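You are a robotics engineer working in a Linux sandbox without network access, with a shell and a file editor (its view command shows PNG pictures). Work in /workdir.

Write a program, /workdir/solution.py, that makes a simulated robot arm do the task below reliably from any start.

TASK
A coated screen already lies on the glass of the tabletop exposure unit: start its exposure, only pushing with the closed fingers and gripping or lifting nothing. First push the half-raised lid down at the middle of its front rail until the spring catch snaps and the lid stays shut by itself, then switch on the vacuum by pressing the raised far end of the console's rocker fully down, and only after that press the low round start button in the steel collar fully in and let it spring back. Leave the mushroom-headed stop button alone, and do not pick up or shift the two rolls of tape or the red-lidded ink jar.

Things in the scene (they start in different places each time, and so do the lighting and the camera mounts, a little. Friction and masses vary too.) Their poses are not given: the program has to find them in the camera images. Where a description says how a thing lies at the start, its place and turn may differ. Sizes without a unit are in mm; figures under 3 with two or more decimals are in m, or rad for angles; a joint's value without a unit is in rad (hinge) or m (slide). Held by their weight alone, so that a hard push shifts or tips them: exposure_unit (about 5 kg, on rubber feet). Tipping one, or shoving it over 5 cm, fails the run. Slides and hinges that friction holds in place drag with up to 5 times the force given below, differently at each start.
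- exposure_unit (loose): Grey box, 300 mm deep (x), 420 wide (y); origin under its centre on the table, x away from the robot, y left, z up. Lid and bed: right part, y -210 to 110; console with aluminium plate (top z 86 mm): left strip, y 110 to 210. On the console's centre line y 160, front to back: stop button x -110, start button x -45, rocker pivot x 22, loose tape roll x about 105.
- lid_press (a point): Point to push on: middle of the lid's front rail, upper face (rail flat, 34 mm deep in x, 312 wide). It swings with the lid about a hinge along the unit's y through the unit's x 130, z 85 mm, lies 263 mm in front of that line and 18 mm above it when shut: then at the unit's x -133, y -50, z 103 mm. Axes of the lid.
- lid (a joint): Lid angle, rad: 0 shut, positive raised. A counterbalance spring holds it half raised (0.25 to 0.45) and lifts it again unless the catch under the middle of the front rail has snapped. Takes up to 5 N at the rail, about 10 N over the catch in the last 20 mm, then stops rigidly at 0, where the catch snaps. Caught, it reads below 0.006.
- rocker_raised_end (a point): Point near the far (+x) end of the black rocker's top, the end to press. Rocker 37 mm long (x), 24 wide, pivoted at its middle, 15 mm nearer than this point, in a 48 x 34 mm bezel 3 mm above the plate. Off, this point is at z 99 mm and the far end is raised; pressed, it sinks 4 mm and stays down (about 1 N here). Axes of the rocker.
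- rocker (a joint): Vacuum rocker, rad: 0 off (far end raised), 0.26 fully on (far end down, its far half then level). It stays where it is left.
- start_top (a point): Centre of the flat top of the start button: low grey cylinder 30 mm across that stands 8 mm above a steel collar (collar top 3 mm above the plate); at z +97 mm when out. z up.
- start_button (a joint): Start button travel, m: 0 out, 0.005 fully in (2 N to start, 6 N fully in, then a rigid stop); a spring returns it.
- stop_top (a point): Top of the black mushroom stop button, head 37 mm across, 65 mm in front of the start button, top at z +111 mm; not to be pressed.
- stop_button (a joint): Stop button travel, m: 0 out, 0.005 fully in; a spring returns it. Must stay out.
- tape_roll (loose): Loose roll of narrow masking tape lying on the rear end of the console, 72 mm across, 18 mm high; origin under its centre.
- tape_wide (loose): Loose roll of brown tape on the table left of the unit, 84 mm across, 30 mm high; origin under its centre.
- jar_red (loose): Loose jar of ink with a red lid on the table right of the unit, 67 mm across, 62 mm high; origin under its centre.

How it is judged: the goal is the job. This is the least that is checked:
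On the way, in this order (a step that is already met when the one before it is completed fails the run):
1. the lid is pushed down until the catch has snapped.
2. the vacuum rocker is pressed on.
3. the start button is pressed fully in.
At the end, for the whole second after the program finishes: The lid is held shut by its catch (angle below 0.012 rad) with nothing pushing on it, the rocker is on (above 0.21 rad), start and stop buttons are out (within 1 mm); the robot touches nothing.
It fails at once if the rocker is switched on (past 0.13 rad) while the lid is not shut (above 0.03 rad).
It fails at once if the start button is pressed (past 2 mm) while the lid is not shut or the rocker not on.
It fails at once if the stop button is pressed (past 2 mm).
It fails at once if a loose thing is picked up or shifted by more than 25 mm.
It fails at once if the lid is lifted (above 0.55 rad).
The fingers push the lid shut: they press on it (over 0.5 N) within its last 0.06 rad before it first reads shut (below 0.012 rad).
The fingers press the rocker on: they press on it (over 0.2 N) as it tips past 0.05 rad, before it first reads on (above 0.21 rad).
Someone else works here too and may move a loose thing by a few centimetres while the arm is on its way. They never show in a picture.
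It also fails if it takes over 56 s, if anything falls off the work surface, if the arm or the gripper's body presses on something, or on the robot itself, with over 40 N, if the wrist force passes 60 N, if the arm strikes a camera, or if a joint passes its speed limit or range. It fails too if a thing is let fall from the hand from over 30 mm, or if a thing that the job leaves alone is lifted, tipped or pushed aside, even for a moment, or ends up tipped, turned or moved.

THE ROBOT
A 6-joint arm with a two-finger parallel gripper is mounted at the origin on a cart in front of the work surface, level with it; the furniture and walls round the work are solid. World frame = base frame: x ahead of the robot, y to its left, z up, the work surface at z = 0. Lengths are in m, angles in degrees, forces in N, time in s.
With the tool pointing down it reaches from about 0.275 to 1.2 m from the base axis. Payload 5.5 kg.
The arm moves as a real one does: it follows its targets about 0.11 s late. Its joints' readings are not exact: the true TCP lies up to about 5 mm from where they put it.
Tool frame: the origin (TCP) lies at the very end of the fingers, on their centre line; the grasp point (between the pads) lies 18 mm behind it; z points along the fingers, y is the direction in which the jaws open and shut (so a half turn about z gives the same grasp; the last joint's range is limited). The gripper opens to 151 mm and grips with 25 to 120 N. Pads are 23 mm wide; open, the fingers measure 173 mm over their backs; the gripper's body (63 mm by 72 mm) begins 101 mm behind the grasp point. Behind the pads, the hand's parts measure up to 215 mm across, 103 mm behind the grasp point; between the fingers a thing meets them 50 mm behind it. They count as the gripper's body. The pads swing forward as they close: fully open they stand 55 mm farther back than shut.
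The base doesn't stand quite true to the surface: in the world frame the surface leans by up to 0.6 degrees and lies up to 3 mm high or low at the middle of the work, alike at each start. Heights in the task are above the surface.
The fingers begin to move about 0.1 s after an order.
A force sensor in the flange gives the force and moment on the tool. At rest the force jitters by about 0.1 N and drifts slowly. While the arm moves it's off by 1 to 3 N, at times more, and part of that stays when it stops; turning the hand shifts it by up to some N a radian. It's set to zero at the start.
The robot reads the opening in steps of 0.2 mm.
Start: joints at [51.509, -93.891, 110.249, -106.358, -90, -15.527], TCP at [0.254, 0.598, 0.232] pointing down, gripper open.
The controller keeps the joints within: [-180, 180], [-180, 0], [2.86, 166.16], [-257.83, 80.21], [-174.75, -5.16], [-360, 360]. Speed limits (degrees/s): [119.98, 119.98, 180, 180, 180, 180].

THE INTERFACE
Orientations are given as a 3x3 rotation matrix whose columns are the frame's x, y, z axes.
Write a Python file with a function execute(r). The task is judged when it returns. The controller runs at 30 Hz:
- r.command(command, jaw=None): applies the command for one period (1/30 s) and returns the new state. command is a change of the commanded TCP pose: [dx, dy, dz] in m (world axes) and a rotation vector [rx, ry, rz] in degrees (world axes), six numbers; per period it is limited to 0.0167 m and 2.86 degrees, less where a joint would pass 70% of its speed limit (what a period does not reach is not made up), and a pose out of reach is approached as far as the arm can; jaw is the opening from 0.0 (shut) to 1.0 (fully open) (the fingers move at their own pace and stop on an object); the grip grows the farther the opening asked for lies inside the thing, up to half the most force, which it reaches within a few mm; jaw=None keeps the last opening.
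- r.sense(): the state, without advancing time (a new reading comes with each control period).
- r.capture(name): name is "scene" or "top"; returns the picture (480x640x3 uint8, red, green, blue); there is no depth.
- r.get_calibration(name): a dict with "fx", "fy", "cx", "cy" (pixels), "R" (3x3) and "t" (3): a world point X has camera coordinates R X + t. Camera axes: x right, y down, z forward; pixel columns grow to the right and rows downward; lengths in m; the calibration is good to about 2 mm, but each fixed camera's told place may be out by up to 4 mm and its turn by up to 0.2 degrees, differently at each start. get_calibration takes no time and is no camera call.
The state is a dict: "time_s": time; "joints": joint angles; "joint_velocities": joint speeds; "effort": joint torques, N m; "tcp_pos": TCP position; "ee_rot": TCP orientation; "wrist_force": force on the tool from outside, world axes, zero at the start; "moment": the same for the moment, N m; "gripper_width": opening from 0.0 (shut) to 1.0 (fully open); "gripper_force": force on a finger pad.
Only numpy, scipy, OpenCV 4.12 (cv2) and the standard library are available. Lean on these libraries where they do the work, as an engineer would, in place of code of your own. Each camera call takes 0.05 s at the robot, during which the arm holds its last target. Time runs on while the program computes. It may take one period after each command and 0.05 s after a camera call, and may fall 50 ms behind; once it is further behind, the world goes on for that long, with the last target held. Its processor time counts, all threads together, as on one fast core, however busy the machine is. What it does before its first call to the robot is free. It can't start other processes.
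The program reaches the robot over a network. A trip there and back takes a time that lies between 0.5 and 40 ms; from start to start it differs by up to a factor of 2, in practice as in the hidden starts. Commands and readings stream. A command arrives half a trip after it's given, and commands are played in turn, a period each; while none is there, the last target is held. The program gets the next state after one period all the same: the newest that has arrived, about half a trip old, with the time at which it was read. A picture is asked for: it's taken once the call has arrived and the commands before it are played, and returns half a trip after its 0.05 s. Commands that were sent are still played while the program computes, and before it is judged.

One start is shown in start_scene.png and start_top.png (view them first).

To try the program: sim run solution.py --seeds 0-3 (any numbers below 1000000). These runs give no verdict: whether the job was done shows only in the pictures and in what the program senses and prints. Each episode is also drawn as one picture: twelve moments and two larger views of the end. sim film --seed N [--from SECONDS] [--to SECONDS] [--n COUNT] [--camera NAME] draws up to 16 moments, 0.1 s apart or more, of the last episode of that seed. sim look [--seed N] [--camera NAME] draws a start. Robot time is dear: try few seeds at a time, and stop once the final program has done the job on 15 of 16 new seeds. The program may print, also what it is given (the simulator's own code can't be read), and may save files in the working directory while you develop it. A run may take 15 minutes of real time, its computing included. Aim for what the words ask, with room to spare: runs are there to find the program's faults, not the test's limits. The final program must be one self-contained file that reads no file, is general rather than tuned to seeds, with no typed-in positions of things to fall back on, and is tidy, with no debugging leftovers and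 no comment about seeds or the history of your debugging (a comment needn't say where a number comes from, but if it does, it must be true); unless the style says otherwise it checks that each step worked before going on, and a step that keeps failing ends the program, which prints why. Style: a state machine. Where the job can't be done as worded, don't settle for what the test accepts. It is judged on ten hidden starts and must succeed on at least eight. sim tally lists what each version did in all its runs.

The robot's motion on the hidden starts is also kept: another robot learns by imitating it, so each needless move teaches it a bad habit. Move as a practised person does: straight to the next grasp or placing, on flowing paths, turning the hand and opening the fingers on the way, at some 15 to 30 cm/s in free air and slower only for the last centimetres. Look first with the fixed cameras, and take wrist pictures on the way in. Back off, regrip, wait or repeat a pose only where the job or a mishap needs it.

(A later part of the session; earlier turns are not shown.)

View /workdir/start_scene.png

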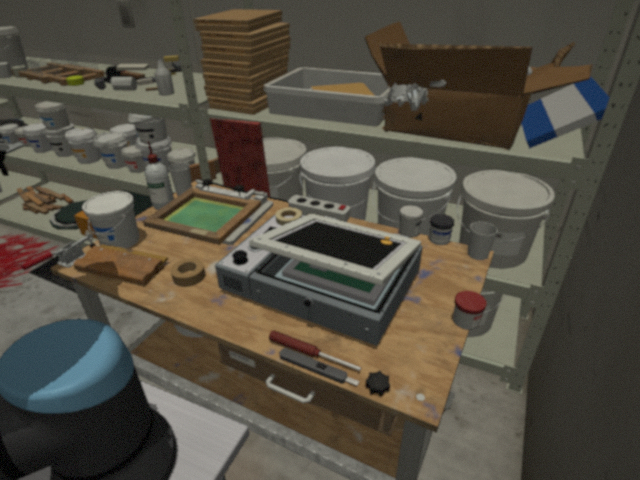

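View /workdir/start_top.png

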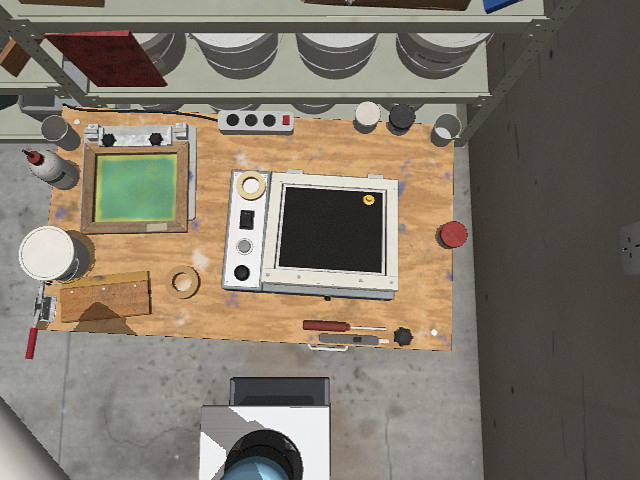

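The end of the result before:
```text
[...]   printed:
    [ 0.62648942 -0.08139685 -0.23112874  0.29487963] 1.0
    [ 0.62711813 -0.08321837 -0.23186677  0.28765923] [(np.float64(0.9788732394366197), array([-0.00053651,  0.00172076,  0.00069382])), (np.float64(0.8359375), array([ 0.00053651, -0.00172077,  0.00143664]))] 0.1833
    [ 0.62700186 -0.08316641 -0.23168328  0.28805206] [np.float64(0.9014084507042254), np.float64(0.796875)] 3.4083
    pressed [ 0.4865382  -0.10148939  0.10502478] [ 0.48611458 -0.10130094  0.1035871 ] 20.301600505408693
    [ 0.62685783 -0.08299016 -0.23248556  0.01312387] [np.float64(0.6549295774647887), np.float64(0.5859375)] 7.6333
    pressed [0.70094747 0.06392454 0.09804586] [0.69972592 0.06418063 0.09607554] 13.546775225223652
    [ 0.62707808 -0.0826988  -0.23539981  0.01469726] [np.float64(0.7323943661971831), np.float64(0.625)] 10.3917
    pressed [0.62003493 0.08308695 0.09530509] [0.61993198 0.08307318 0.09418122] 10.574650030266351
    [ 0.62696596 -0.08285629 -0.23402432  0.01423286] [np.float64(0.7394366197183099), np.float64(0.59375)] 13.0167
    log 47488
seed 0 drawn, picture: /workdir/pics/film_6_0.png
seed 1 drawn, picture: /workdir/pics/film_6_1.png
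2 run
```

View /workdir/pics/film_6_0.png

```bash
cd /workdir; python3 -c "import matplotlib" ; cat > show.py <<'E'
import pickle,sys,cv2,numpy as np
d=pickle.load(open(f'data/r_{sys.argv[1]}.pkl','rb'))
def proj(c,P):
    Q=P@c['R'].T+c['t'];return np.stack([c['fx']*Q[...,0]/Q[...,2]+c['cx'],c['fy']*Q[...,1]/Q[...,2]+c['cy']],-1)
rows={'top':[],'scene':[]}
for n,i,s,k in d['im'][2:]:
    im=cv2.resize(i[130:370,190:460],None,fx=2,fy=2,interpolation=cv2.INTER_CUBIC) if n=='top' else cv2.resize(i[160:340,210:390],(540,540),interpolation=cv2.INTER_CUBIC)
    u=proj(d['cal'][n],s['tcp_pos']);u=(u+.5-[190,130])*2 if n=='top' else (u+.5-[210,160])*3
    cv2.circle(im,tuple(u.astype(int).tolist()),2,(255,0,0),-1);rows[n].append(im)
cv2.imwrite('/tmp/a.png',np.vstack([np.hstack(v[:4]) for v in rows.values()])[...,::-1])
E
python3 show.py 40705
cat > tr.py <<'E'
import pickle,sys,numpy as np
d=pickle.load(open(f'data/r_{sys.argv[1]}.pkl','rb'))
t=d['st'][0][1]['tcp_pos']*1.
for c,s in d['st']:
    t=t+c[:3]
    if s['tcp_pos'][2]<float(sys.argv[2]) and s['time_s']>2:print('%.2f cz %.1f z %.2f'%(s['time_s'],t[2]*1e3,s['tcp_pos'][2]*1e3),s['wrist_force'].round(1),s['moment'].round(2))
E
python3 tr.py 40705 .3 | awk 'NR>30'
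```

View /tmp/a.png

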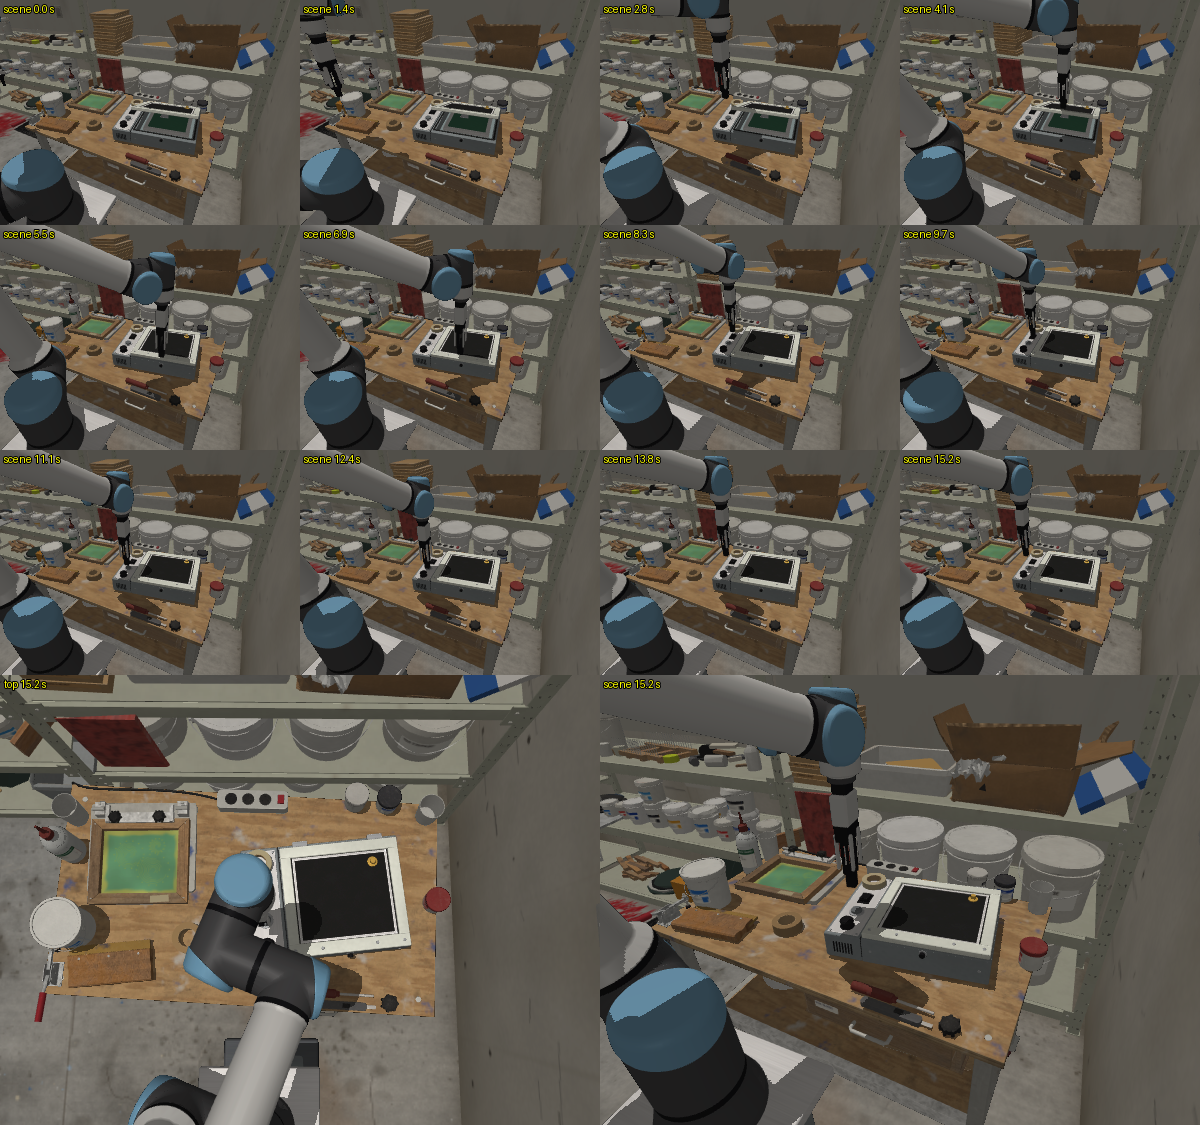

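```text
3.01 cz 261.5 z 265.31 [-5.6 -1.3  0.5] [-0.01  0.17  0.01]
3.04 cz 260.0 z 264.29 [-4.4  0.2  1.4] [0.   0.17 0.  ]
3.08 cz 258.5 z 263.15 [-4.1  1.4  1. ] [-0.01  0.16  0.  ]
3.11 cz 257.0 z 261.90 [-3.1  1.   0. ] [-0.07  0.12  0.  ]
3.14 cz 255.3 z 260.52 [-4.2 -0.5  0.4] [-0.14  0.12  0.01]
3.17 cz 253.6 z 259.05 [-4.5 -0.9 -0.6] [-0.18  0.12  0.01]
3.21 cz 251.9 z 257.49 [-4.5 -1.6  0.1] [-0.19  0.1   0.01]
3.24 cz 250.1 z 255.86 [-3.7 -1.4  0.5] [-0.19  0.11  0.02]
3.27 cz 248.3 z 254.17 [-3.8 -1.   0.7] [-0.19  0.12  0.02]
3.31 cz 246.4 z 252.42 [-3.3 -2.  -0.2] [-0.22  0.11  0.02]
3.34 cz 244.6 z 250.63 [-4.1 -1.9 -0.3] [-0.21  0.11  0.  ]
3.38 cz 242.8 z 248.81 [-4.6 -1.6 -0.3] [-0.22  0.11  0.  ]
3.41 cz 241.2 z 246.97 [-5.  -1.4  0.2] [-0.22  0.13  0.01]
3.44 cz 239.8 z 245.15 [-4.4 -1.2  0.6] [-0.22  0.12  0.01]
3.48 cz 238.8 z 243.39 [-4.3 -0.9 -0.4] [-0.21  0.14  0.02]
3.51 cz 238.7 z 241.78 [-3.8 -0.8 -0.9] [-0.22  0.11  0.02]
3.54 cz 238.7 z 240.43 [-4.  -1.3 -1.5] [-0.24  0.11  0.01]
3.58 cz 238.7 z 239.57 [-4.4 -1.  -0.8] [-0.16  0.14  0.01]
3.61 cz 238.7 z 239.04 [-4.7 -0.5 -1.2] [-0.12  0.15  0.02]
3.64 cz 238.7 z 238.79 [-4.7 -0.6 -0.7] [-0.08  0.15  0.02]
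3.67 cz 238.7 z 238.70 [-4.7 -0.1 -0.3] [-0.05  0.17  0.01]
3.83 cz 238.2 z 238.72 [-4.7 -0.2 -0.1] [-0.02  0.16  0.01]
3.87 cz 237.1 z 238.70 [-4.6 -0.1  0. ] [-0.02  0.18  0.02]
3.90 cz 235.4 z 238.50 [-4.5 -0.3  0.2] [-0.02  0.18 -0.01]
3.93 cz 233.2 z 237.97 [-5.   0.2  0.3] [-0.02  0.18  0.01]
3.97 cz 230.4 z 236.99 [-4.8 -0.1  0.7] [-0.02  0.19  0.01]
4.00 cz 227.1 z 235.49 [-5.2  0.4  1. ] [-0.02  0.17  0.  ]
4.03 cz 223.2 z 233.44 [-5.   0.1  1.5] [-0.01  0.17  0.02]
4.07 cz 219.2 z 230.84 [-4.6 -0.4  2. ] [-0.02  0.17  0.01]
4.10 cz 215.2 z 227.70 [-4.4 -0.7  0.9] [-0.03  0.17 -0.  ]
4.13 cz 211.2 z 224.08 [-4.4 -1.7  0.5] [-0.02  0.17  0.  ]
4.17 cz 207.3 z 220.32 [-4.8 -1.1  0.3] [-0.02  0.18  0.02]
4.20 cz 203.8 z 216.42 [-3.7 -0.7  0.9] [-0.02  0.12  0.01]
4.23 cz 200.2 z 212.55 [-2.9 -1.1  1.6] [-0.03 -0.14  0.  ]
4.27 cz 196.6 z 208.78 [-4.  -0.4  3.1] [0.04 0.26 0.01]
4.30 cz 193.0 z 205.07 [-4.9 -0.3  3.1] [-0.01  0.55  0.02]
4.33 cz 189.3 z 201.42 [-5.5 -0.3  1. ] [-0.05  0.35  0.01]
4.37 cz 185.6 z 197.78 [-5.4  0.1  1.2] [0.01 0.33 0.01]
4.40 cz 181.9 z 194.15 [-5.7  0.5  2. ] [0.12 0.39 0.01]
4.43 cz 178.2 z 190.49 [-5.2  0.6  1.8] [ 0.2   0.27 -0.01]
4.47 cz 174.4 z 186.82 [-4.5  1.2  1.2] [ 0.28  0.14 -0.01]
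4.50 cz 170.6 z 183.13 [-4.   0.7  1.4] [0.36 0.   0.  ]
4.53 cz 166.9 z 179.41 [-3.4  1.7  1.3] [ 0.45 -0.11  0.  ]
4.57 cz 163.0 z 175.68 [-2.9  1.4  1.3] [ 0.52 -0.25 -0.01]
4.60 cz 159.2 z 171.92 [-2.7  1.8  1.8] [ 0.61 -0.37 -0.  ]
4.63 cz 155.4 z 168.15 [-2.4  1.9  1.6] [ 0.7  -0.49 -0.  ]
4.67 cz 151.5 z 164.34 [-2.6  0.9  1.4] [ 0.72 -0.55 -0.02]
4.70 cz 147.7 z 160.53 [-2.8  1.1  2.4] [ 0.72 -0.6  -0.01]
4.73 cz 144.3 z 156.71 [-2.   1.3  2.6] [ 0.74 -0.64 -0.  ]
4.77 cz 141.0 z 152.92 [-3.2  0.6  2.2] [ 0.66 -0.68 -0.01]
4.80 cz 138.1 z 149.24 [-2.4  1.3  1.5] [ 0.67 -0.78  0.  ]
4.83 cz 135.4 z 145.75 [-2.   1.3  1.6] [ 0.64 -0.82 -0.01]
4.87 cz 132.9 z 142.48 [-1.8  0.9  2.2] [ 0.59 -0.85 -0.  ]
4.90 cz 130.6 z 139.45 [-1.6  1.2  2.3] [ 0.66 -0.88 -0.01]
4.93 cz 128.4 z 136.73 [-1.3  2.2  2.5] [ 0.68 -0.92 -0.01]
4.97 cz 126.5 z 134.14 [-1.5  1.2  2.6] [ 0.56 -0.97 -0.01]
5.00 cz 124.7 z 131.75 [-1.3  1.   2.5] [ 0.58 -0.99 -0.01]
5.03 cz 123.1 z 129.56 [-1.2  1.2  2.4] [ 0.64 -1.01 -0.01]
5.07 cz 121.6 z 127.55 [-1.3  1.1  2.1] [ 0.69 -1.02 -0.01]
5.10 cz 120.2 z 125.71 [-2.3  1.7  2.3] [ 0.69 -0.96  0.  ]
5.13 cz 118.9 z 124.01 [-2.2  1.5  2.2] [ 0.75 -1.01 -0.01]
5.17 cz 117.7 z 122.45 [-2.   0.9  2.6] [ 0.78 -1.02 -0.02]
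5.20 cz 116.7 z 121.02 [-1.6  1.4  2.7] [ 0.82 -1.02 -0.02]
5.23 cz 115.7 z 119.71 [-1.3  1.6  3.2] [ 0.82 -0.99 -0.02]
5.27 cz 114.8 z 118.50 [-1.1  1.5  3.3] [ 0.88 -1.01 -0.01]
5.30 cz 114.0 z 117.40 [-1.3  2.8  5.7] [ 1.21 -0.89 -0.03]
5.33 cz 113.2 z 116.47 [-2.5  3.6  6.4] [ 1.5  -0.61 -0.03]
5.37 cz 112.5 z 115.57 [-2.5  3.8  7.3] [ 1.56 -0.57 -0.03]
5.40 cz 111.9 z 114.73 [-3.3  4.7  8.9] [ 1.78 -0.37 -0.03]
5.43 cz 111.3 z 114.02 [-3.1  4.6  8.3] [ 1.96 -0.34 -0.03]
5.47 cz 110.7 z 113.27 [-2.7  3.8  6.4] [ 1.61 -0.58 -0.03]
5.50 cz 110.3 z 112.56 [-2.3  3.   4.8] [ 1.37 -0.82 -0.02]
5.53 cz 109.8 z 111.90 [-1.6  2.8  4.3] [ 1.27 -0.91 -0.03]
5.57 cz 109.4 z 111.32 [-1.7  2.6  4.2] [ 1.2  -1.01 -0.03]
5.60 cz 109.0 z 110.78 [-1.7  2.8  4. ] [ 1.21 -1.02 -0.03]
5.63 cz 108.7 z 110.31 [-1.8  3.1  4. ] [ 1.22 -1.04 -0.02]
5.67 cz 108.3 z 109.87 [-1.2  2.9  4.3] [ 1.23 -1.05 -0.02]
5.70 cz 108.0 z 109.47 [-1.5  2.9  4. ] [ 1.23 -1.06 -0.02]
5.73 cz 107.8 z 109.11 [-1.1  2.6  4.5] [ 1.23 -1.03 -0.02]
5.77 cz 107.5 z 108.78 [-1.3  2.7  3.9] [ 1.19 -1.   -0.03]
5.80 cz 107.2 z 108.47 [-1.6  2.7  3.7] [ 1.13 -0.96 -0.02]
5.83 cz 107.0 z 108.18 [-1.6  2.5  3.5] [ 1.03 -0.93 -0.02]
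5.87 cz 106.7 z 107.90 [-1.6  2.3  3.6] [ 0.99 -0.88 -0.01]
5.90 cz 106.4 z 107.63 [-1.9  1.8  3.5] [ 0.86 -0.81 -0.02]
5.93 cz 106.2 z 107.36 [-1.8  1.8  3.1] [ 0.73 -0.77 -0.02]
5.97 cz 105.9 z 107.08 [-2.   1.1  3.2] [ 0.64 -0.71 -0.01]
6.00 cz 105.6 z 106.80 [-2.   1.3  2.7] [ 0.53 -0.66 -0.02]
6.03 cz 105.4 z 106.52 [-2.7  0.8  2.2] [ 0.34 -0.51  0.  ]
6.07 cz 105.1 z 106.24 [-2.9  0.8  2.1] [ 0.26 -0.45 -0.01]
6.10 cz 104.9 z 105.96 [-3.1  0.7  1.5] [ 0.13 -0.33  0.01]
6.13 cz 104.6 z 105.65 [-4.4 -0.2  0.5] [-0.03  0.05  0.01]
6.17 cz 104.3 z 105.32 [-4.7  0.1  3.2] [0.03 0.12 0.01]
6.20 cz 104.1 z 105.11 [-4.9  1.1  4.3] [0.48 0.42 0.  ]
6.23 cz 103.8 z 104.87 [-5.2  0.8  4.2] [0.47 0.42 0.01]
6.27 cz 103.5 z 104.61 [-5.2  0.8  4. ] [0.49 0.42 0.01]
6.30 cz 103.3 z 104.36 [-5.3  1.   4.3] [0.52 0.41 0.01]
6.33 cz 103.0 z 104.20 [-8.1  4.5 14.2] [1.91 1.65 0.03]
6.37 cz 102.7 z 104.11 [-10.3   6.7  19.7] [2.81 2.5  0.02]
6.40 cz 102.7 z 104.02 [-12.2   8.8  24.9] [3.66 3.33 0.02]
6.43 cz 102.7 z 103.96 [-14.   10.6  29.3] [4.38 4.04 0.04]
6.47 cz 102.7 z 103.92 [-15.   11.5  31.1] [4.71 4.39 0.02]
6.50 cz 102.7 z 103.92 [-15.2  12.   31.6] [4.84 4.54 0.04]
6.53 cz 102.7 z 103.91 [-15.4  11.8  31.8] [4.89 4.61 0.04]
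6.57 cz 102.7 z 103.92 [-15.4  11.8  31.5] [4.88 4.62 0.04]
6.60 cz 103.5 z 103.91 [-15.4  11.8  31.6] [4.88 4.61 0.04]
6.63 cz 105.1 z 103.97 [-14.5  10.9  28.5] [4.43 4.2  0.04]
6.67 cz 107.4 z 104.16 [-10.1   6.3  15.4] [2.62 2.57 0.02]
6.70 cz 110.4 z 104.60 [-3.4 -0.3  0.1] [-0.17 -0.11  0.  ]
6.73 cz 114.0 z 105.73 [-4.9 -0.7 -0.5] [-0.08  0.23  0.02]
6.77 cz 118.1 z 107.55 [-5.1 -1.1 -1.8] [-0.13  0.24  0.01]
6.80 cz 122.3 z 110.12 [-5.6 -1.2 -1.6] [-0.16  0.29  0.  ]
6.83 cz 126.6 z 113.34 [-5.  -1.8 -0.9] [-0.23  0.29  0.  ]
6.87 cz 130.7 z 117.07 [-5.4 -1.4  0.2] [-0.24  0.33  0.01]
6.90 cz 134.7 z 121.07 [-6.1 -2.   1.2] [-0.29  0.34  0.01]
6.93 cz 138.3 z 125.20 [-5.6 -1.7  0.6] [-0.29  0.33  0.  ]
6.97 cz 141.3 z 129.29 [-5.5 -1.8  0.3] [-0.27  0.32  0.01]
7.00 cz 144.0 z 133.19 [-5.3 -1.3  0.7] [-0.22  0.28  0.  ]
7.03 cz 146.2 z 136.79 [-4.4 -2.   0.9] [-0.16  0.24  0.03]
7.07 cz 148.2 z 140.01 [-5.3 -1.   1.1] [-0.1  0.2  0. ]
7.10 cz 149.9 z 142.83 [-4.5 -0.3  1.4] [-0.08  0.21  0.02]
7.13 cz 151.4 z 145.27 [-5.4 -0.3  1.5] [-0.07  0.19  0.02]
7.17 cz 152.6 z 147.40 [-4.6  0.8  2.1] [-0.04  0.18  0.02]
7.20 cz 153.7 z 149.22 [-5.2 -0.4  0.7] [-0.05  0.18  0.02]
7.23 cz 154.6 z 150.73 [-4.7  0.9 -0.1] [-0.05  0.17  0.01]
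7.27 cz 155.3 z 152.10 [-5.4  0.4  0.2] [-0.03  0.19  0.01]
7.30 cz 155.8 z 153.25 [-4.8 -0.6 -0.1] [-0.05  0.18  0.02]
7.33 cz 156.2 z 154.21 [-4.3 -0.8  0.2] [-0.04  0.19  0.01]
7.37 cz 156.4 z 154.98 [-4.2 -0.2  0.5] [-0.05  0.17  0.01]
7.40 cz 156.5 z 155.59 [-5.  -0.1  1.4] [-0.04  0.17  0.02]
7.43 cz 156.5 z 156.03 [-5.   0.3  0.4] [-0.05  0.16  0.01]
7.47 cz 156.2 z 156.31 [-5.2  0.4  0.2] [-0.03  0.16  0.01]
7.50 cz 155.9 z 156.44 [-4.9 -0.1  0.6] [-0.03  0.17 -0.  ]
7.53 cz 155.3 z 156.42 [-4.5  0.3  0. ] [-0.03  0.16  0.02]
7.57 cz 154.6 z 156.24 [-4.4 -0.  -0.6] [-0.04  0.16  0.02]
7.60 cz 153.7 z 155.91 [-4.6 -0.1 -0.4] [-0.03  0.16  0.02]
7.63 cz 152.6 z 155.41 [-5.2 -0.3 -0.1] [-0.03  0.17  0.01]
7.67 cz 151.3 z 154.75 [-5.6 -0.1 -0.7] [-0.02  0.16  0.01]
7.70 cz 149.7 z 153.89 [-4.9  0.2 -0.5] [-0.02  0.18  0.  ]
7.73 cz 147.8 z 152.84 [-5.2  0.7  0.7] [-0.03  0.17  0.01]
7.77 cz 145.6 z 151.56 [-5.2  0.2  0.6] [-0.02  0.16  0.02]
7.80 cz 143.2 z 150.03 [-4.3  0.4  0.7] [-0.    0.15  0.  ]
7.83 cz 140.7 z 148.23 [-4.1  0.8  0.7] [0.06 0.11 0.  ]
7.87 cz 137.9 z 146.18 [-4.   0.6  1.1] [0.1  0.09 0.  ]
7.90 cz 135.0 z 143.89 [-4.1  1.6  1.2] [0.13 0.08 0.01]
7.93 cz 131.9 z 141.38 [-4.2  2.3  1.2] [0.15 0.05 0.  ]
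7.97 cz 128.8 z 138.68 [-4.   0.9  0.6] [0.16 0.04 0.01]
8.00 cz 125.8 z 135.81 [-4.6  0.6  0.4] [0.18 0.05 0.  ]
8.03 cz 123.3 z 132.83 [-3.9  0.5 -0.2] [0.21 0.02 0.01]
8.07 cz 121.3 z 129.84 [-4.4  1.6 -0. ] [0.18 0.03 0.02]
8.10 cz 120.0 z 126.99 [-3.8  1.   0. ] [0.15 0.05 0.  ]
8.13 cz 120.0 z 124.52 [-4.5  0.2 -0.7] [0.1  0.11 0.01]
8.17 cz 120.0 z 122.47 [-4.9  0.1 -1. ] [0.05 0.1  0.02]
8.20 cz 120.0 z 121.11 [-4.8  0.1 -0.7] [0.02 0.15 0.02]
8.23 cz 120.0 z 120.41 [-4.7 -0.1 -0. ] [-0.01  0.17  0.02]
8.27 cz 120.0 z 120.09 [-4.7 -0.2 -0.1] [-0.02  0.17  0.01]
8.30 cz 120.0 z 119.97 [-4.6 -0.4  0.2] [-0.03  0.18  0.02]
8.45 cz 119.4 z 119.98 [-4.8 -0.3  0.6] [-0.03  0.16  0.01]
8.48 cz 118.3 z 119.95 [-4.8 -0.4  0.8] [-0.04  0.19  0.01]
8.52 cz 116.7 z 119.76 [-5.  -0.2  0.9] [-0.03  0.18  0.02]
8.55 cz 115.2 z 119.23 [-4.8 -0.3  1. ] [-0.03  0.18  0.01]
8.58 cz 113.8 z 118.30 [-4.6 -0.1  0.4] [-0.03  0.17  0.01]
8.62 cz 112.6 z 117.08 [-4.6 -1.   0.2] [-0.03  0.16  0.02]
8.65 cz 111.4 z 115.73 [-4.7 -1.1 -0.1] [-0.02  0.18  0.02]
8.68 cz 110.4 z 114.38 [-4.6 -0.5 -0.3] [-0.03  0.17  0.01]
8.72 cz 109.4 z 113.09 [-4.4 -0.4  0.6] [-0.03  0.16  0.01]
8.75 cz 108.5 z 111.91 [-4.1  0.   0. ] [-0.01  0.17  0.  ]
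8.78 cz 107.7 z 110.81 [-3.9 -0.1  0. ] [-0.03  0.16  0.01]
8.82 cz 107.0 z 109.80 [-4.8  0.1 -0.4] [-0.01  0.18  0.01]
8.85 cz 106.3 z 108.88 [-4.9  0.  -0.2] [-0.03  0.17 -0.  ]
8.88 cz 105.7 z 108.04 [-4.7 -0.1 -0.1] [-0.02  0.16  0.  ]
8.92 cz 105.1 z 107.27 [-4.8 -0.3  0.4] [-0.03  0.17  0.01]
8.95 cz 104.6 z 106.56 [-5.4 -0.6  0.1] [-0.04  0.17  0.01]
8.98 cz 104.1 z 105.92 [-4.8 -0.6  0.6] [-0.04  0.17  0.01]
9.02 cz 103.7 z 105.32 [-4.8 -0.4  0.3] [-0.04  0.17  0.02]
9.05 cz 103.3 z 104.77 [-5.  -0.7  0.1] [-0.03  0.18  0.01]
9.08 cz 102.9 z 104.28 [-5.2 -0.6  0.3] [-0.03  0.18  0.01]
9.12 cz 102.5 z 103.82 [-4.9 -0.6  0.2] [-0.03  0.18  0.01]
9.15 cz 102.2 z 103.40 [-4.5 -0.2  0.3] [-0.03  0.17  0.01]
9.18 cz 101.9 z 103.02 [-4.6 -0.3  0.4] [-0.02  0.17  0.01]
9.22 cz 101.7 z 102.67 [-4.7 -0.6  0.2] [-0.02  0.17  0.01]
9.25 cz 101.4 z 102.35 [-4.8 -0.2  1.4] [-0.02  0.17  0.01]
9.28 cz 101.1 z 102.12 [-4.8  0.2  3.6] [0.15 0.29 0.02]
9.32 cz 100.9 z 101.93 [-4.8  0.4  3.4] [0.23 0.26 0.02]
9.35 cz 100.6 z 101.71 [-4.2  0.6  3.6] [0.27 0.12 0.01]
9.38 cz 100.3 z 101.48 [-3.9  0.9  3.6] [ 0.34 -0.03  0.01]
9.42 cz 100.1 z 101.26 [-3.8  0.8  3.8] [ 0.39 -0.14  0.02]
9.45 cz 99.8 z 101.04 [-3.6  1.   3.9] [ 0.44 -0.26  0.01]
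9.48 cz 99.5 z 100.81 [-3.1  1.   4. ] [ 0.49 -0.41  0.02]
9.52 cz 99.3 z 100.58 [-2.9  1.1  3.8] [ 0.55 -0.54  0.02]
9.55 cz 99.0 z 100.34 [-2.5  1.3  4.1] [ 0.59 -0.66  0.02]
9.58 cz 98.7 z 100.11 [-2.3  1.4  4.3] [ 0.66 -0.76  0.03]
9.62 cz 98.5 z 99.88 [-1.6  1.5  4.5] [ 0.72 -0.95  0.02]
9.65 cz 98.2 z 99.66 [-1.5  1.3  4.6] [ 0.77 -1.08  0.03]
9.68 cz 97.9 z 99.42 [-1.1  1.5  4.6] [ 0.8  -1.2   0.03]
9.72 cz 97.7 z 99.18 [-1.3  1.5  4.4] [ 0.78 -1.26  0.02]
9.75 cz 97.4 z 98.95 [-0.8  1.5  4.6] [ 0.83 -1.41  0.03]
9.78 cz 97.1 z 98.71 [-0.7  1.6  4.6] [ 0.82 -1.44  0.04]
9.82 cz 96.9 z 98.46 [-0.7  1.4  4.6] [ 0.67 -1.36  0.01]
9.85 cz 96.6 z 98.19 [-0.5  1.4  5. ] [ 0.62 -1.41  0.01]
9.88 cz 96.3 z 97.94 [-0.6  1.2  4.9] [ 0.66 -1.45  0.01]
9.92 cz 96.1 z 97.70 [-1.6  1.9  9.2] [ 0.88 -1.09  0.01]
9.95 cz 96.1 z 97.58 [-4.7  2.8 15.1] [1.29 0.24 0.01]
9.98 cz 96.1 z 97.50 [-6.8  3.4 18.7] [1.51 1.07 0.01]
10.02 cz 96.1 z 97.48 [-8.1  3.5 20.3] [1.61 1.49 0.01]
10.05 cz 96.1 z 97.47 [-8.3  3.6 20.6] [1.65 1.68 0.01]
10.08 cz 96.1 z 97.46 [-8.4  3.8 20.7] [1.66 1.74 0.01]
10.12 cz 96.1 z 97.46 [-8.3  3.5 20.8] [1.64 1.74 0.01]
10.15 cz 96.9 z 97.47 [-8.4  3.6 20.6] [1.64 1.75 0.02]
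10.18 cz 98.4 z 97.52 [-7.5  3.4 18.2] [1.52 1.38 0.01]
10.22 cz 100.7 z 97.71 [-3.7  2.   7.8] [ 0.96 -0.27  0.  ]
10.25 cz 103.7 z 98.10 [-5.1 -0.4 -0.9] [-0.07  0.15  0.02]
10.28 cz 107.4 z 99.00 [-4.6 -0.5 -1.6] [-0.02  0.16  0.01]
10.32 cz 111.4 z 100.79 [-4.2 -0.6 -1.5] [-0.01  0.08  0.01]
10.35 cz 115.5 z 103.42 [-3.6 -0.9 -1.7] [-0.01  0.01  0.  ]
10.38 cz 119.4 z 106.68 [-3.3 -0.1 -1.4] [-0.01 -0.09  0.02]
10.42 cz 122.7 z 110.36 [-2.9  0.2 -0. ] [-0.   -0.14  0.01]
10.45 cz 125.3 z 114.20 [-3.   0.7 -0.5] [ 0.01 -0.14  0.  ]
10.48 cz 127.2 z 117.92 [-2.5 -0.3  0.8] [-0.01 -0.07  0.01]
10.52 cz 128.6 z 121.16 [-3.3 -0.6  0.7] [-0.02 -0.    0.  ]
10.55 cz 129.5 z 123.97 [-3.1 -0.3  1.6] [-0.02  0.03  0.01]
10.58 cz 129.8 z 126.20 [-4.  -0.4  1.5] [-0.    0.07  0.01]
10.62 cz 129.6 z 127.82 [-3.7 -1.   0.8] [-0.02  0.1   0.01]
10.65 cz 128.9 z 128.88 [-3.6 -0.8  1.7] [-0.02  0.13  0.01]
10.68 cz 127.8 z 129.40 [-3.8 -0.5  2.3] [-0.03  0.2   0.  ]
10.72 cz 126.2 z 129.37 [-4.9 -0.8  2.3] [-0.03  0.28  0.02]
10.75 cz 124.3 z 128.84 [-5.6 -1.3  1.6] [-0.04  0.33  0.02]
10.78 cz 122.2 z 127.88 [-6.4 -1.1  0.9] [-0.04  0.35  0.01]
10.82 cz 120.0 z 126.47 [-6.1 -1.4  0.7] [-0.05  0.41  0.01]
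10.85 cz 118.1 z 124.73 [-6.3 -0.9 -0. ] [-0.04  0.44 -0.01]
10.88 cz 117.0 z 122.77 [-5.9 -0.5  0.6] [-0.04  0.44  0.  ]
10.92 cz 117.0 z 120.81 [-5.1 -0.6 -0.6] [-0.05  0.39  0.01]
10.95 cz 117.0 z 119.23 [-4.7 -0.6 -1. ] [-0.03  0.29  0.01]
10.98 cz 117.0 z 118.08 [-4.7 -0.4 -0.9] [-0.05  0.26  0.02]
11.02 cz 117.0 z 117.47 [-4.6 -0.4 -0.4] [-0.03  0.22  0.01]
11.05 cz 117.0 z 117.18 [-4.3 -0.2 -0.2] [-0.04  0.19 -0.  ]
11.20 cz 116.4 z 117.00 [-4.5 -0.2  0. ] [-0.03  0.17  0.02]
11.23 cz 115.3 z 116.97 [-4.6 -0.   0.2] [-0.03  0.17  0.01]
11.27 cz 113.8 z 116.77 [-4.8 -0.2  0.7] [-0.03  0.18  0.01]
11.30 cz 112.4 z 116.23 [-4.9 -0.5  1. ] [-0.04  0.17  0.  ]
11.33 cz 111.1 z 115.32 [-5.  -0.4  0.5] [-0.03  0.16  0.  ]
11.37 cz 109.9 z 114.15 [-4.9 -0.5  0.4] [-0.03  0.16  0.01]
11.40 cz 108.8 z 112.86 [-4.5 -0.5  0.1] [-0.02  0.17  0.02]
11.43 cz 107.8 z 111.58 [-4.4 -0.3 -0.6] [-0.04  0.16  0.02]
11.47 cz 106.9 z 110.36 [-4.7 -0.4 -0.6] [-0.01  0.18  0.  ]
11.50 cz 106.0 z 109.24 [-4.7 -0.2 -0.8] [-0.02  0.17  0.01]
11.53 cz 105.3 z 108.20 [-4.7 -0.3  0.2] [-0.03  0.17  0.01]
11.57 cz 104.6 z 107.24 [-4.7  0.  -0. ] [-0.02  0.16  0.  ]
11.60 cz 103.9 z 106.37 [-4.8 -0.2  0.3] [-0.03  0.18  0.02]
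11.63 cz 103.3 z 105.57 [-4.8 -0.5  0.8] [-0.03  0.17  0.02]
11.67 cz 102.8 z 104.83 [-4.7 -0.5  0.4] [-0.04  0.17  0.01]
11.70 cz 102.3 z 104.16 [-4.6 -0.5  0.2] [-0.02  0.16  0.02]
11.73 cz 101.8 z 103.55 [-4.  -0.5  0.3] [-0.04  0.17  0.02]
11.77 cz 101.4 z 102.99 [-4.6 -0.5  0.2] [-0.02  0.16  0.  ]
11.80 cz 101.0 z 102.47 [-4.3 -0.1  0.2] [-0.02  0.18 -0.  ]
11.83 cz 100.7 z 102.00 [-4.6 -0.3 -0. ] [-0.03  0.16 -0.01]
11.87 cz 100.4 z 101.57 [-4.9 -0.4  0.1] [-0.02  0.17  0.03]
11.90 cz 100.1 z 101.17 [-4.1 -0.4  0. ] [-0.02  0.16  0.01]
11.93 cz 99.8 z 100.81 [-3.9 -0.3  0.2] [-0.01  0.16  0.  ]
11.97 cz 99.5 z 100.47 [-4.3 -0.1 -0.1] [-0.02  0.16  0.01]
12.00 cz 99.3 z 100.17 [-4.3 -0.4 -0. ] [-0.03  0.16  0.02]
12.03 cz 99.0 z 99.87 [-4.6 -0.5  1. ] [0.02 0.17 0.02]
12.07 cz 98.7 z 99.65 [-5.2  0.   2.2] [0.17 0.55 0.01]
12.10 cz 98.5 z 99.39 [-5.6  0.1  2.2] [0.18 0.59 0.01]
12.13 cz 98.2 z 99.13 [-5.7  0.3  2.4] [0.19 0.63 0.01]
12.17 cz 97.9 z 98.88 [-5.8  0.3  2.5] [0.23 0.67 0.01]
12.20 cz 97.7 z 98.62 [-5.8  0.4  3.1] [0.24 0.7  0.02]
12.23 cz 97.4 z 98.36 [-6.   0.7  3.3] [0.26 0.73 0.01]
12.27 cz 97.1 z 98.10 [-6.4  0.6  3.2] [0.28 0.78 0.01]
12.30 cz 96.9 z 97.85 [-6.5  0.9  3.4] [0.31 0.82 0.01]
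12.33 cz 96.6 z 97.58 [-6.2  1.   4.1] [0.32 0.84 0.01]
12.37 cz 96.3 z 97.32 [-6.4  1.   4. ] [0.35 0.91 0.01]
12.40 cz 96.1 z 97.06 [-6.9  1.   4.1] [0.35 0.92 0.01]
12.43 cz 95.8 z 96.80 [-6.8  1.   4.3] [0.38 0.96 0.  ]
12.47 cz 95.5 z 96.54 [-6.8  1.3  4.5] [0.4  0.97 0.  ]
12.50 cz 95.3 z 96.28 [-6.5  1.1  4.8] [0.41 1.02 0.01]
12.53 cz 95.0 z 96.02 [-6.6  1.4  5. ] [0.43 1.04 0.01]
12.57 cz 94.7 z 95.76 [-6.8  1.5  4.9] [0.47 1.09 0.02]
12.60 cz 94.5 z 95.50 [-6.5  1.3  5.4] [0.47 1.13 0.01]
12.63 cz 94.2 z 95.24 [-7.2  1.3  5.6] [0.49 1.16 0.03]
12.67 cz 93.9 z 94.98 [-7.3  1.   5.5] [0.51 1.2  0.01]
12.70 cz 93.7 z 94.72 [-7.9  1.6  9.6] [0.71 1.51 0.01]
12.73 cz 93.4 z 94.59 [-11.4   3.   15.6] [1.26 2.88 0.  ]
12.77 cz 93.4 z 94.48 [-13.9   4.   20.8] [1.64 3.93 0.01]
12.80 cz 93.4 z 94.40 [-16.    5.   24.9] [1.97 4.82 0.02]
12.83 cz 93.4 z 94.36 [-17.2   5.2  26.9] [2.11 5.32 0.02]
12.87 cz 93.4 z 94.34 [-17.8   5.3  27.4] [2.17 5.53 0.03]
12.90 cz 93.4 z 94.34 [-17.9   5.5  27.7] [2.17 5.61 0.02]
12.93 cz 93.4 z 94.34 [-18.1   5.5  27.5] [2.18 5.64 0.02]
12.97 cz 94.2 z 94.34 [-18.    5.2  27.6] [2.17 5.65 0.01]
13.00 cz 95.7 z 94.39 [-16.9   4.9  25.3] [2.03 5.26 0.03]
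13.03 cz 98.1 z 94.61 [-12.7   3.2  14.9] [1.34 3.58 0.02]
13.07 cz 101.2 z 95.12 [-6.   0.7  3.8] [0.21 0.87 0.01]
13.10 cz 105.1 z 96.34 [-5.   0.7  2.7] [ 0.14  0.43 -0.  ]
13.13 cz 109.7 z 98.37 [-4.4 -0.5  1.9] [-0.06  0.07  0.01]
13.17 cz 115.2 z 101.16 [-4.7 -0.3 -0.8] [-0.06  0.1   0.  ]
13.20 cz 121.4 z 104.64 [-4.8 -0.2 -1.2] [-0.03  0.17  0.01]
13.23 cz 128.1 z 108.95 [-4.6 -0.  -2. ] [-0.01  0.17  0.02]
13.27 cz 134.7 z 114.08 [-5.3  0.5 -1.6] [-0.04  0.16  0.01]
13.30 cz 141.4 z 119.87 [-3.8 -0.3 -1.7] [-0.03  0.16  0.02]
13.33 cz 147.7 z 126.13 [-4.4 -0.2 -0.7] [-0.03  0.17  0.01]
13.37 cz 153.3 z 132.61 [-4.3  0.2 -0.9] [-0.03  0.16  0.  ]
13.40 cz 158.3 z 139.09 [-4.3 -0.1 -0. ] [-0.03  0.18 -0.  ]
13.43 cz 162.7 z 145.30 [-5.1  0.2  1.3] [-0.03  0.16  0.01]
13.47 cz 166.3 z 151.05 [-5.2  0.1  1.4] [-0.04  0.15 -0.  ]
13.50 cz 169.3 z 156.23 [-4.9  0.2  0.7] [-0.02  0.16 -0.  ]
13.53 cz 171.5 z 160.77 [-4.8  0.9  0.1] [-0.02  0.16  0.02]
13.57 cz 173.1 z 164.64 [-5.   0.   0.7] [-0.03  0.16  0.  ]
13.60 cz 173.4 z 167.82 [-4.6 -0.1  0.4] [-0.02  0.14  0.01]
13.63 cz 173.4 z 170.26 [-4.9 -0.4  0.7] [-0.06  0.17  0.01]
13.67 cz 173.4 z 171.89 [-4.4 -0.1  1.1] [-0.02  0.17  0.01]
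13.70 cz 173.4 z 172.81 [-4.5 -0.3  0.5] [-0.02  0.16  0.01]
13.73 cz 173.4 z 173.23 [-4.3 -0.1  0.3] [-0.03  0.16  0.01]
13.77 cz 173.4 z 173.39 [-4.4 -0.1  0. ] [-0.03  0.16  0.01]
Traceback (most recent call last):
  File "<string>", line 1, in <module>
    import matplotlib
ModuleNotFoundError: No module named 'matplotlib'
```

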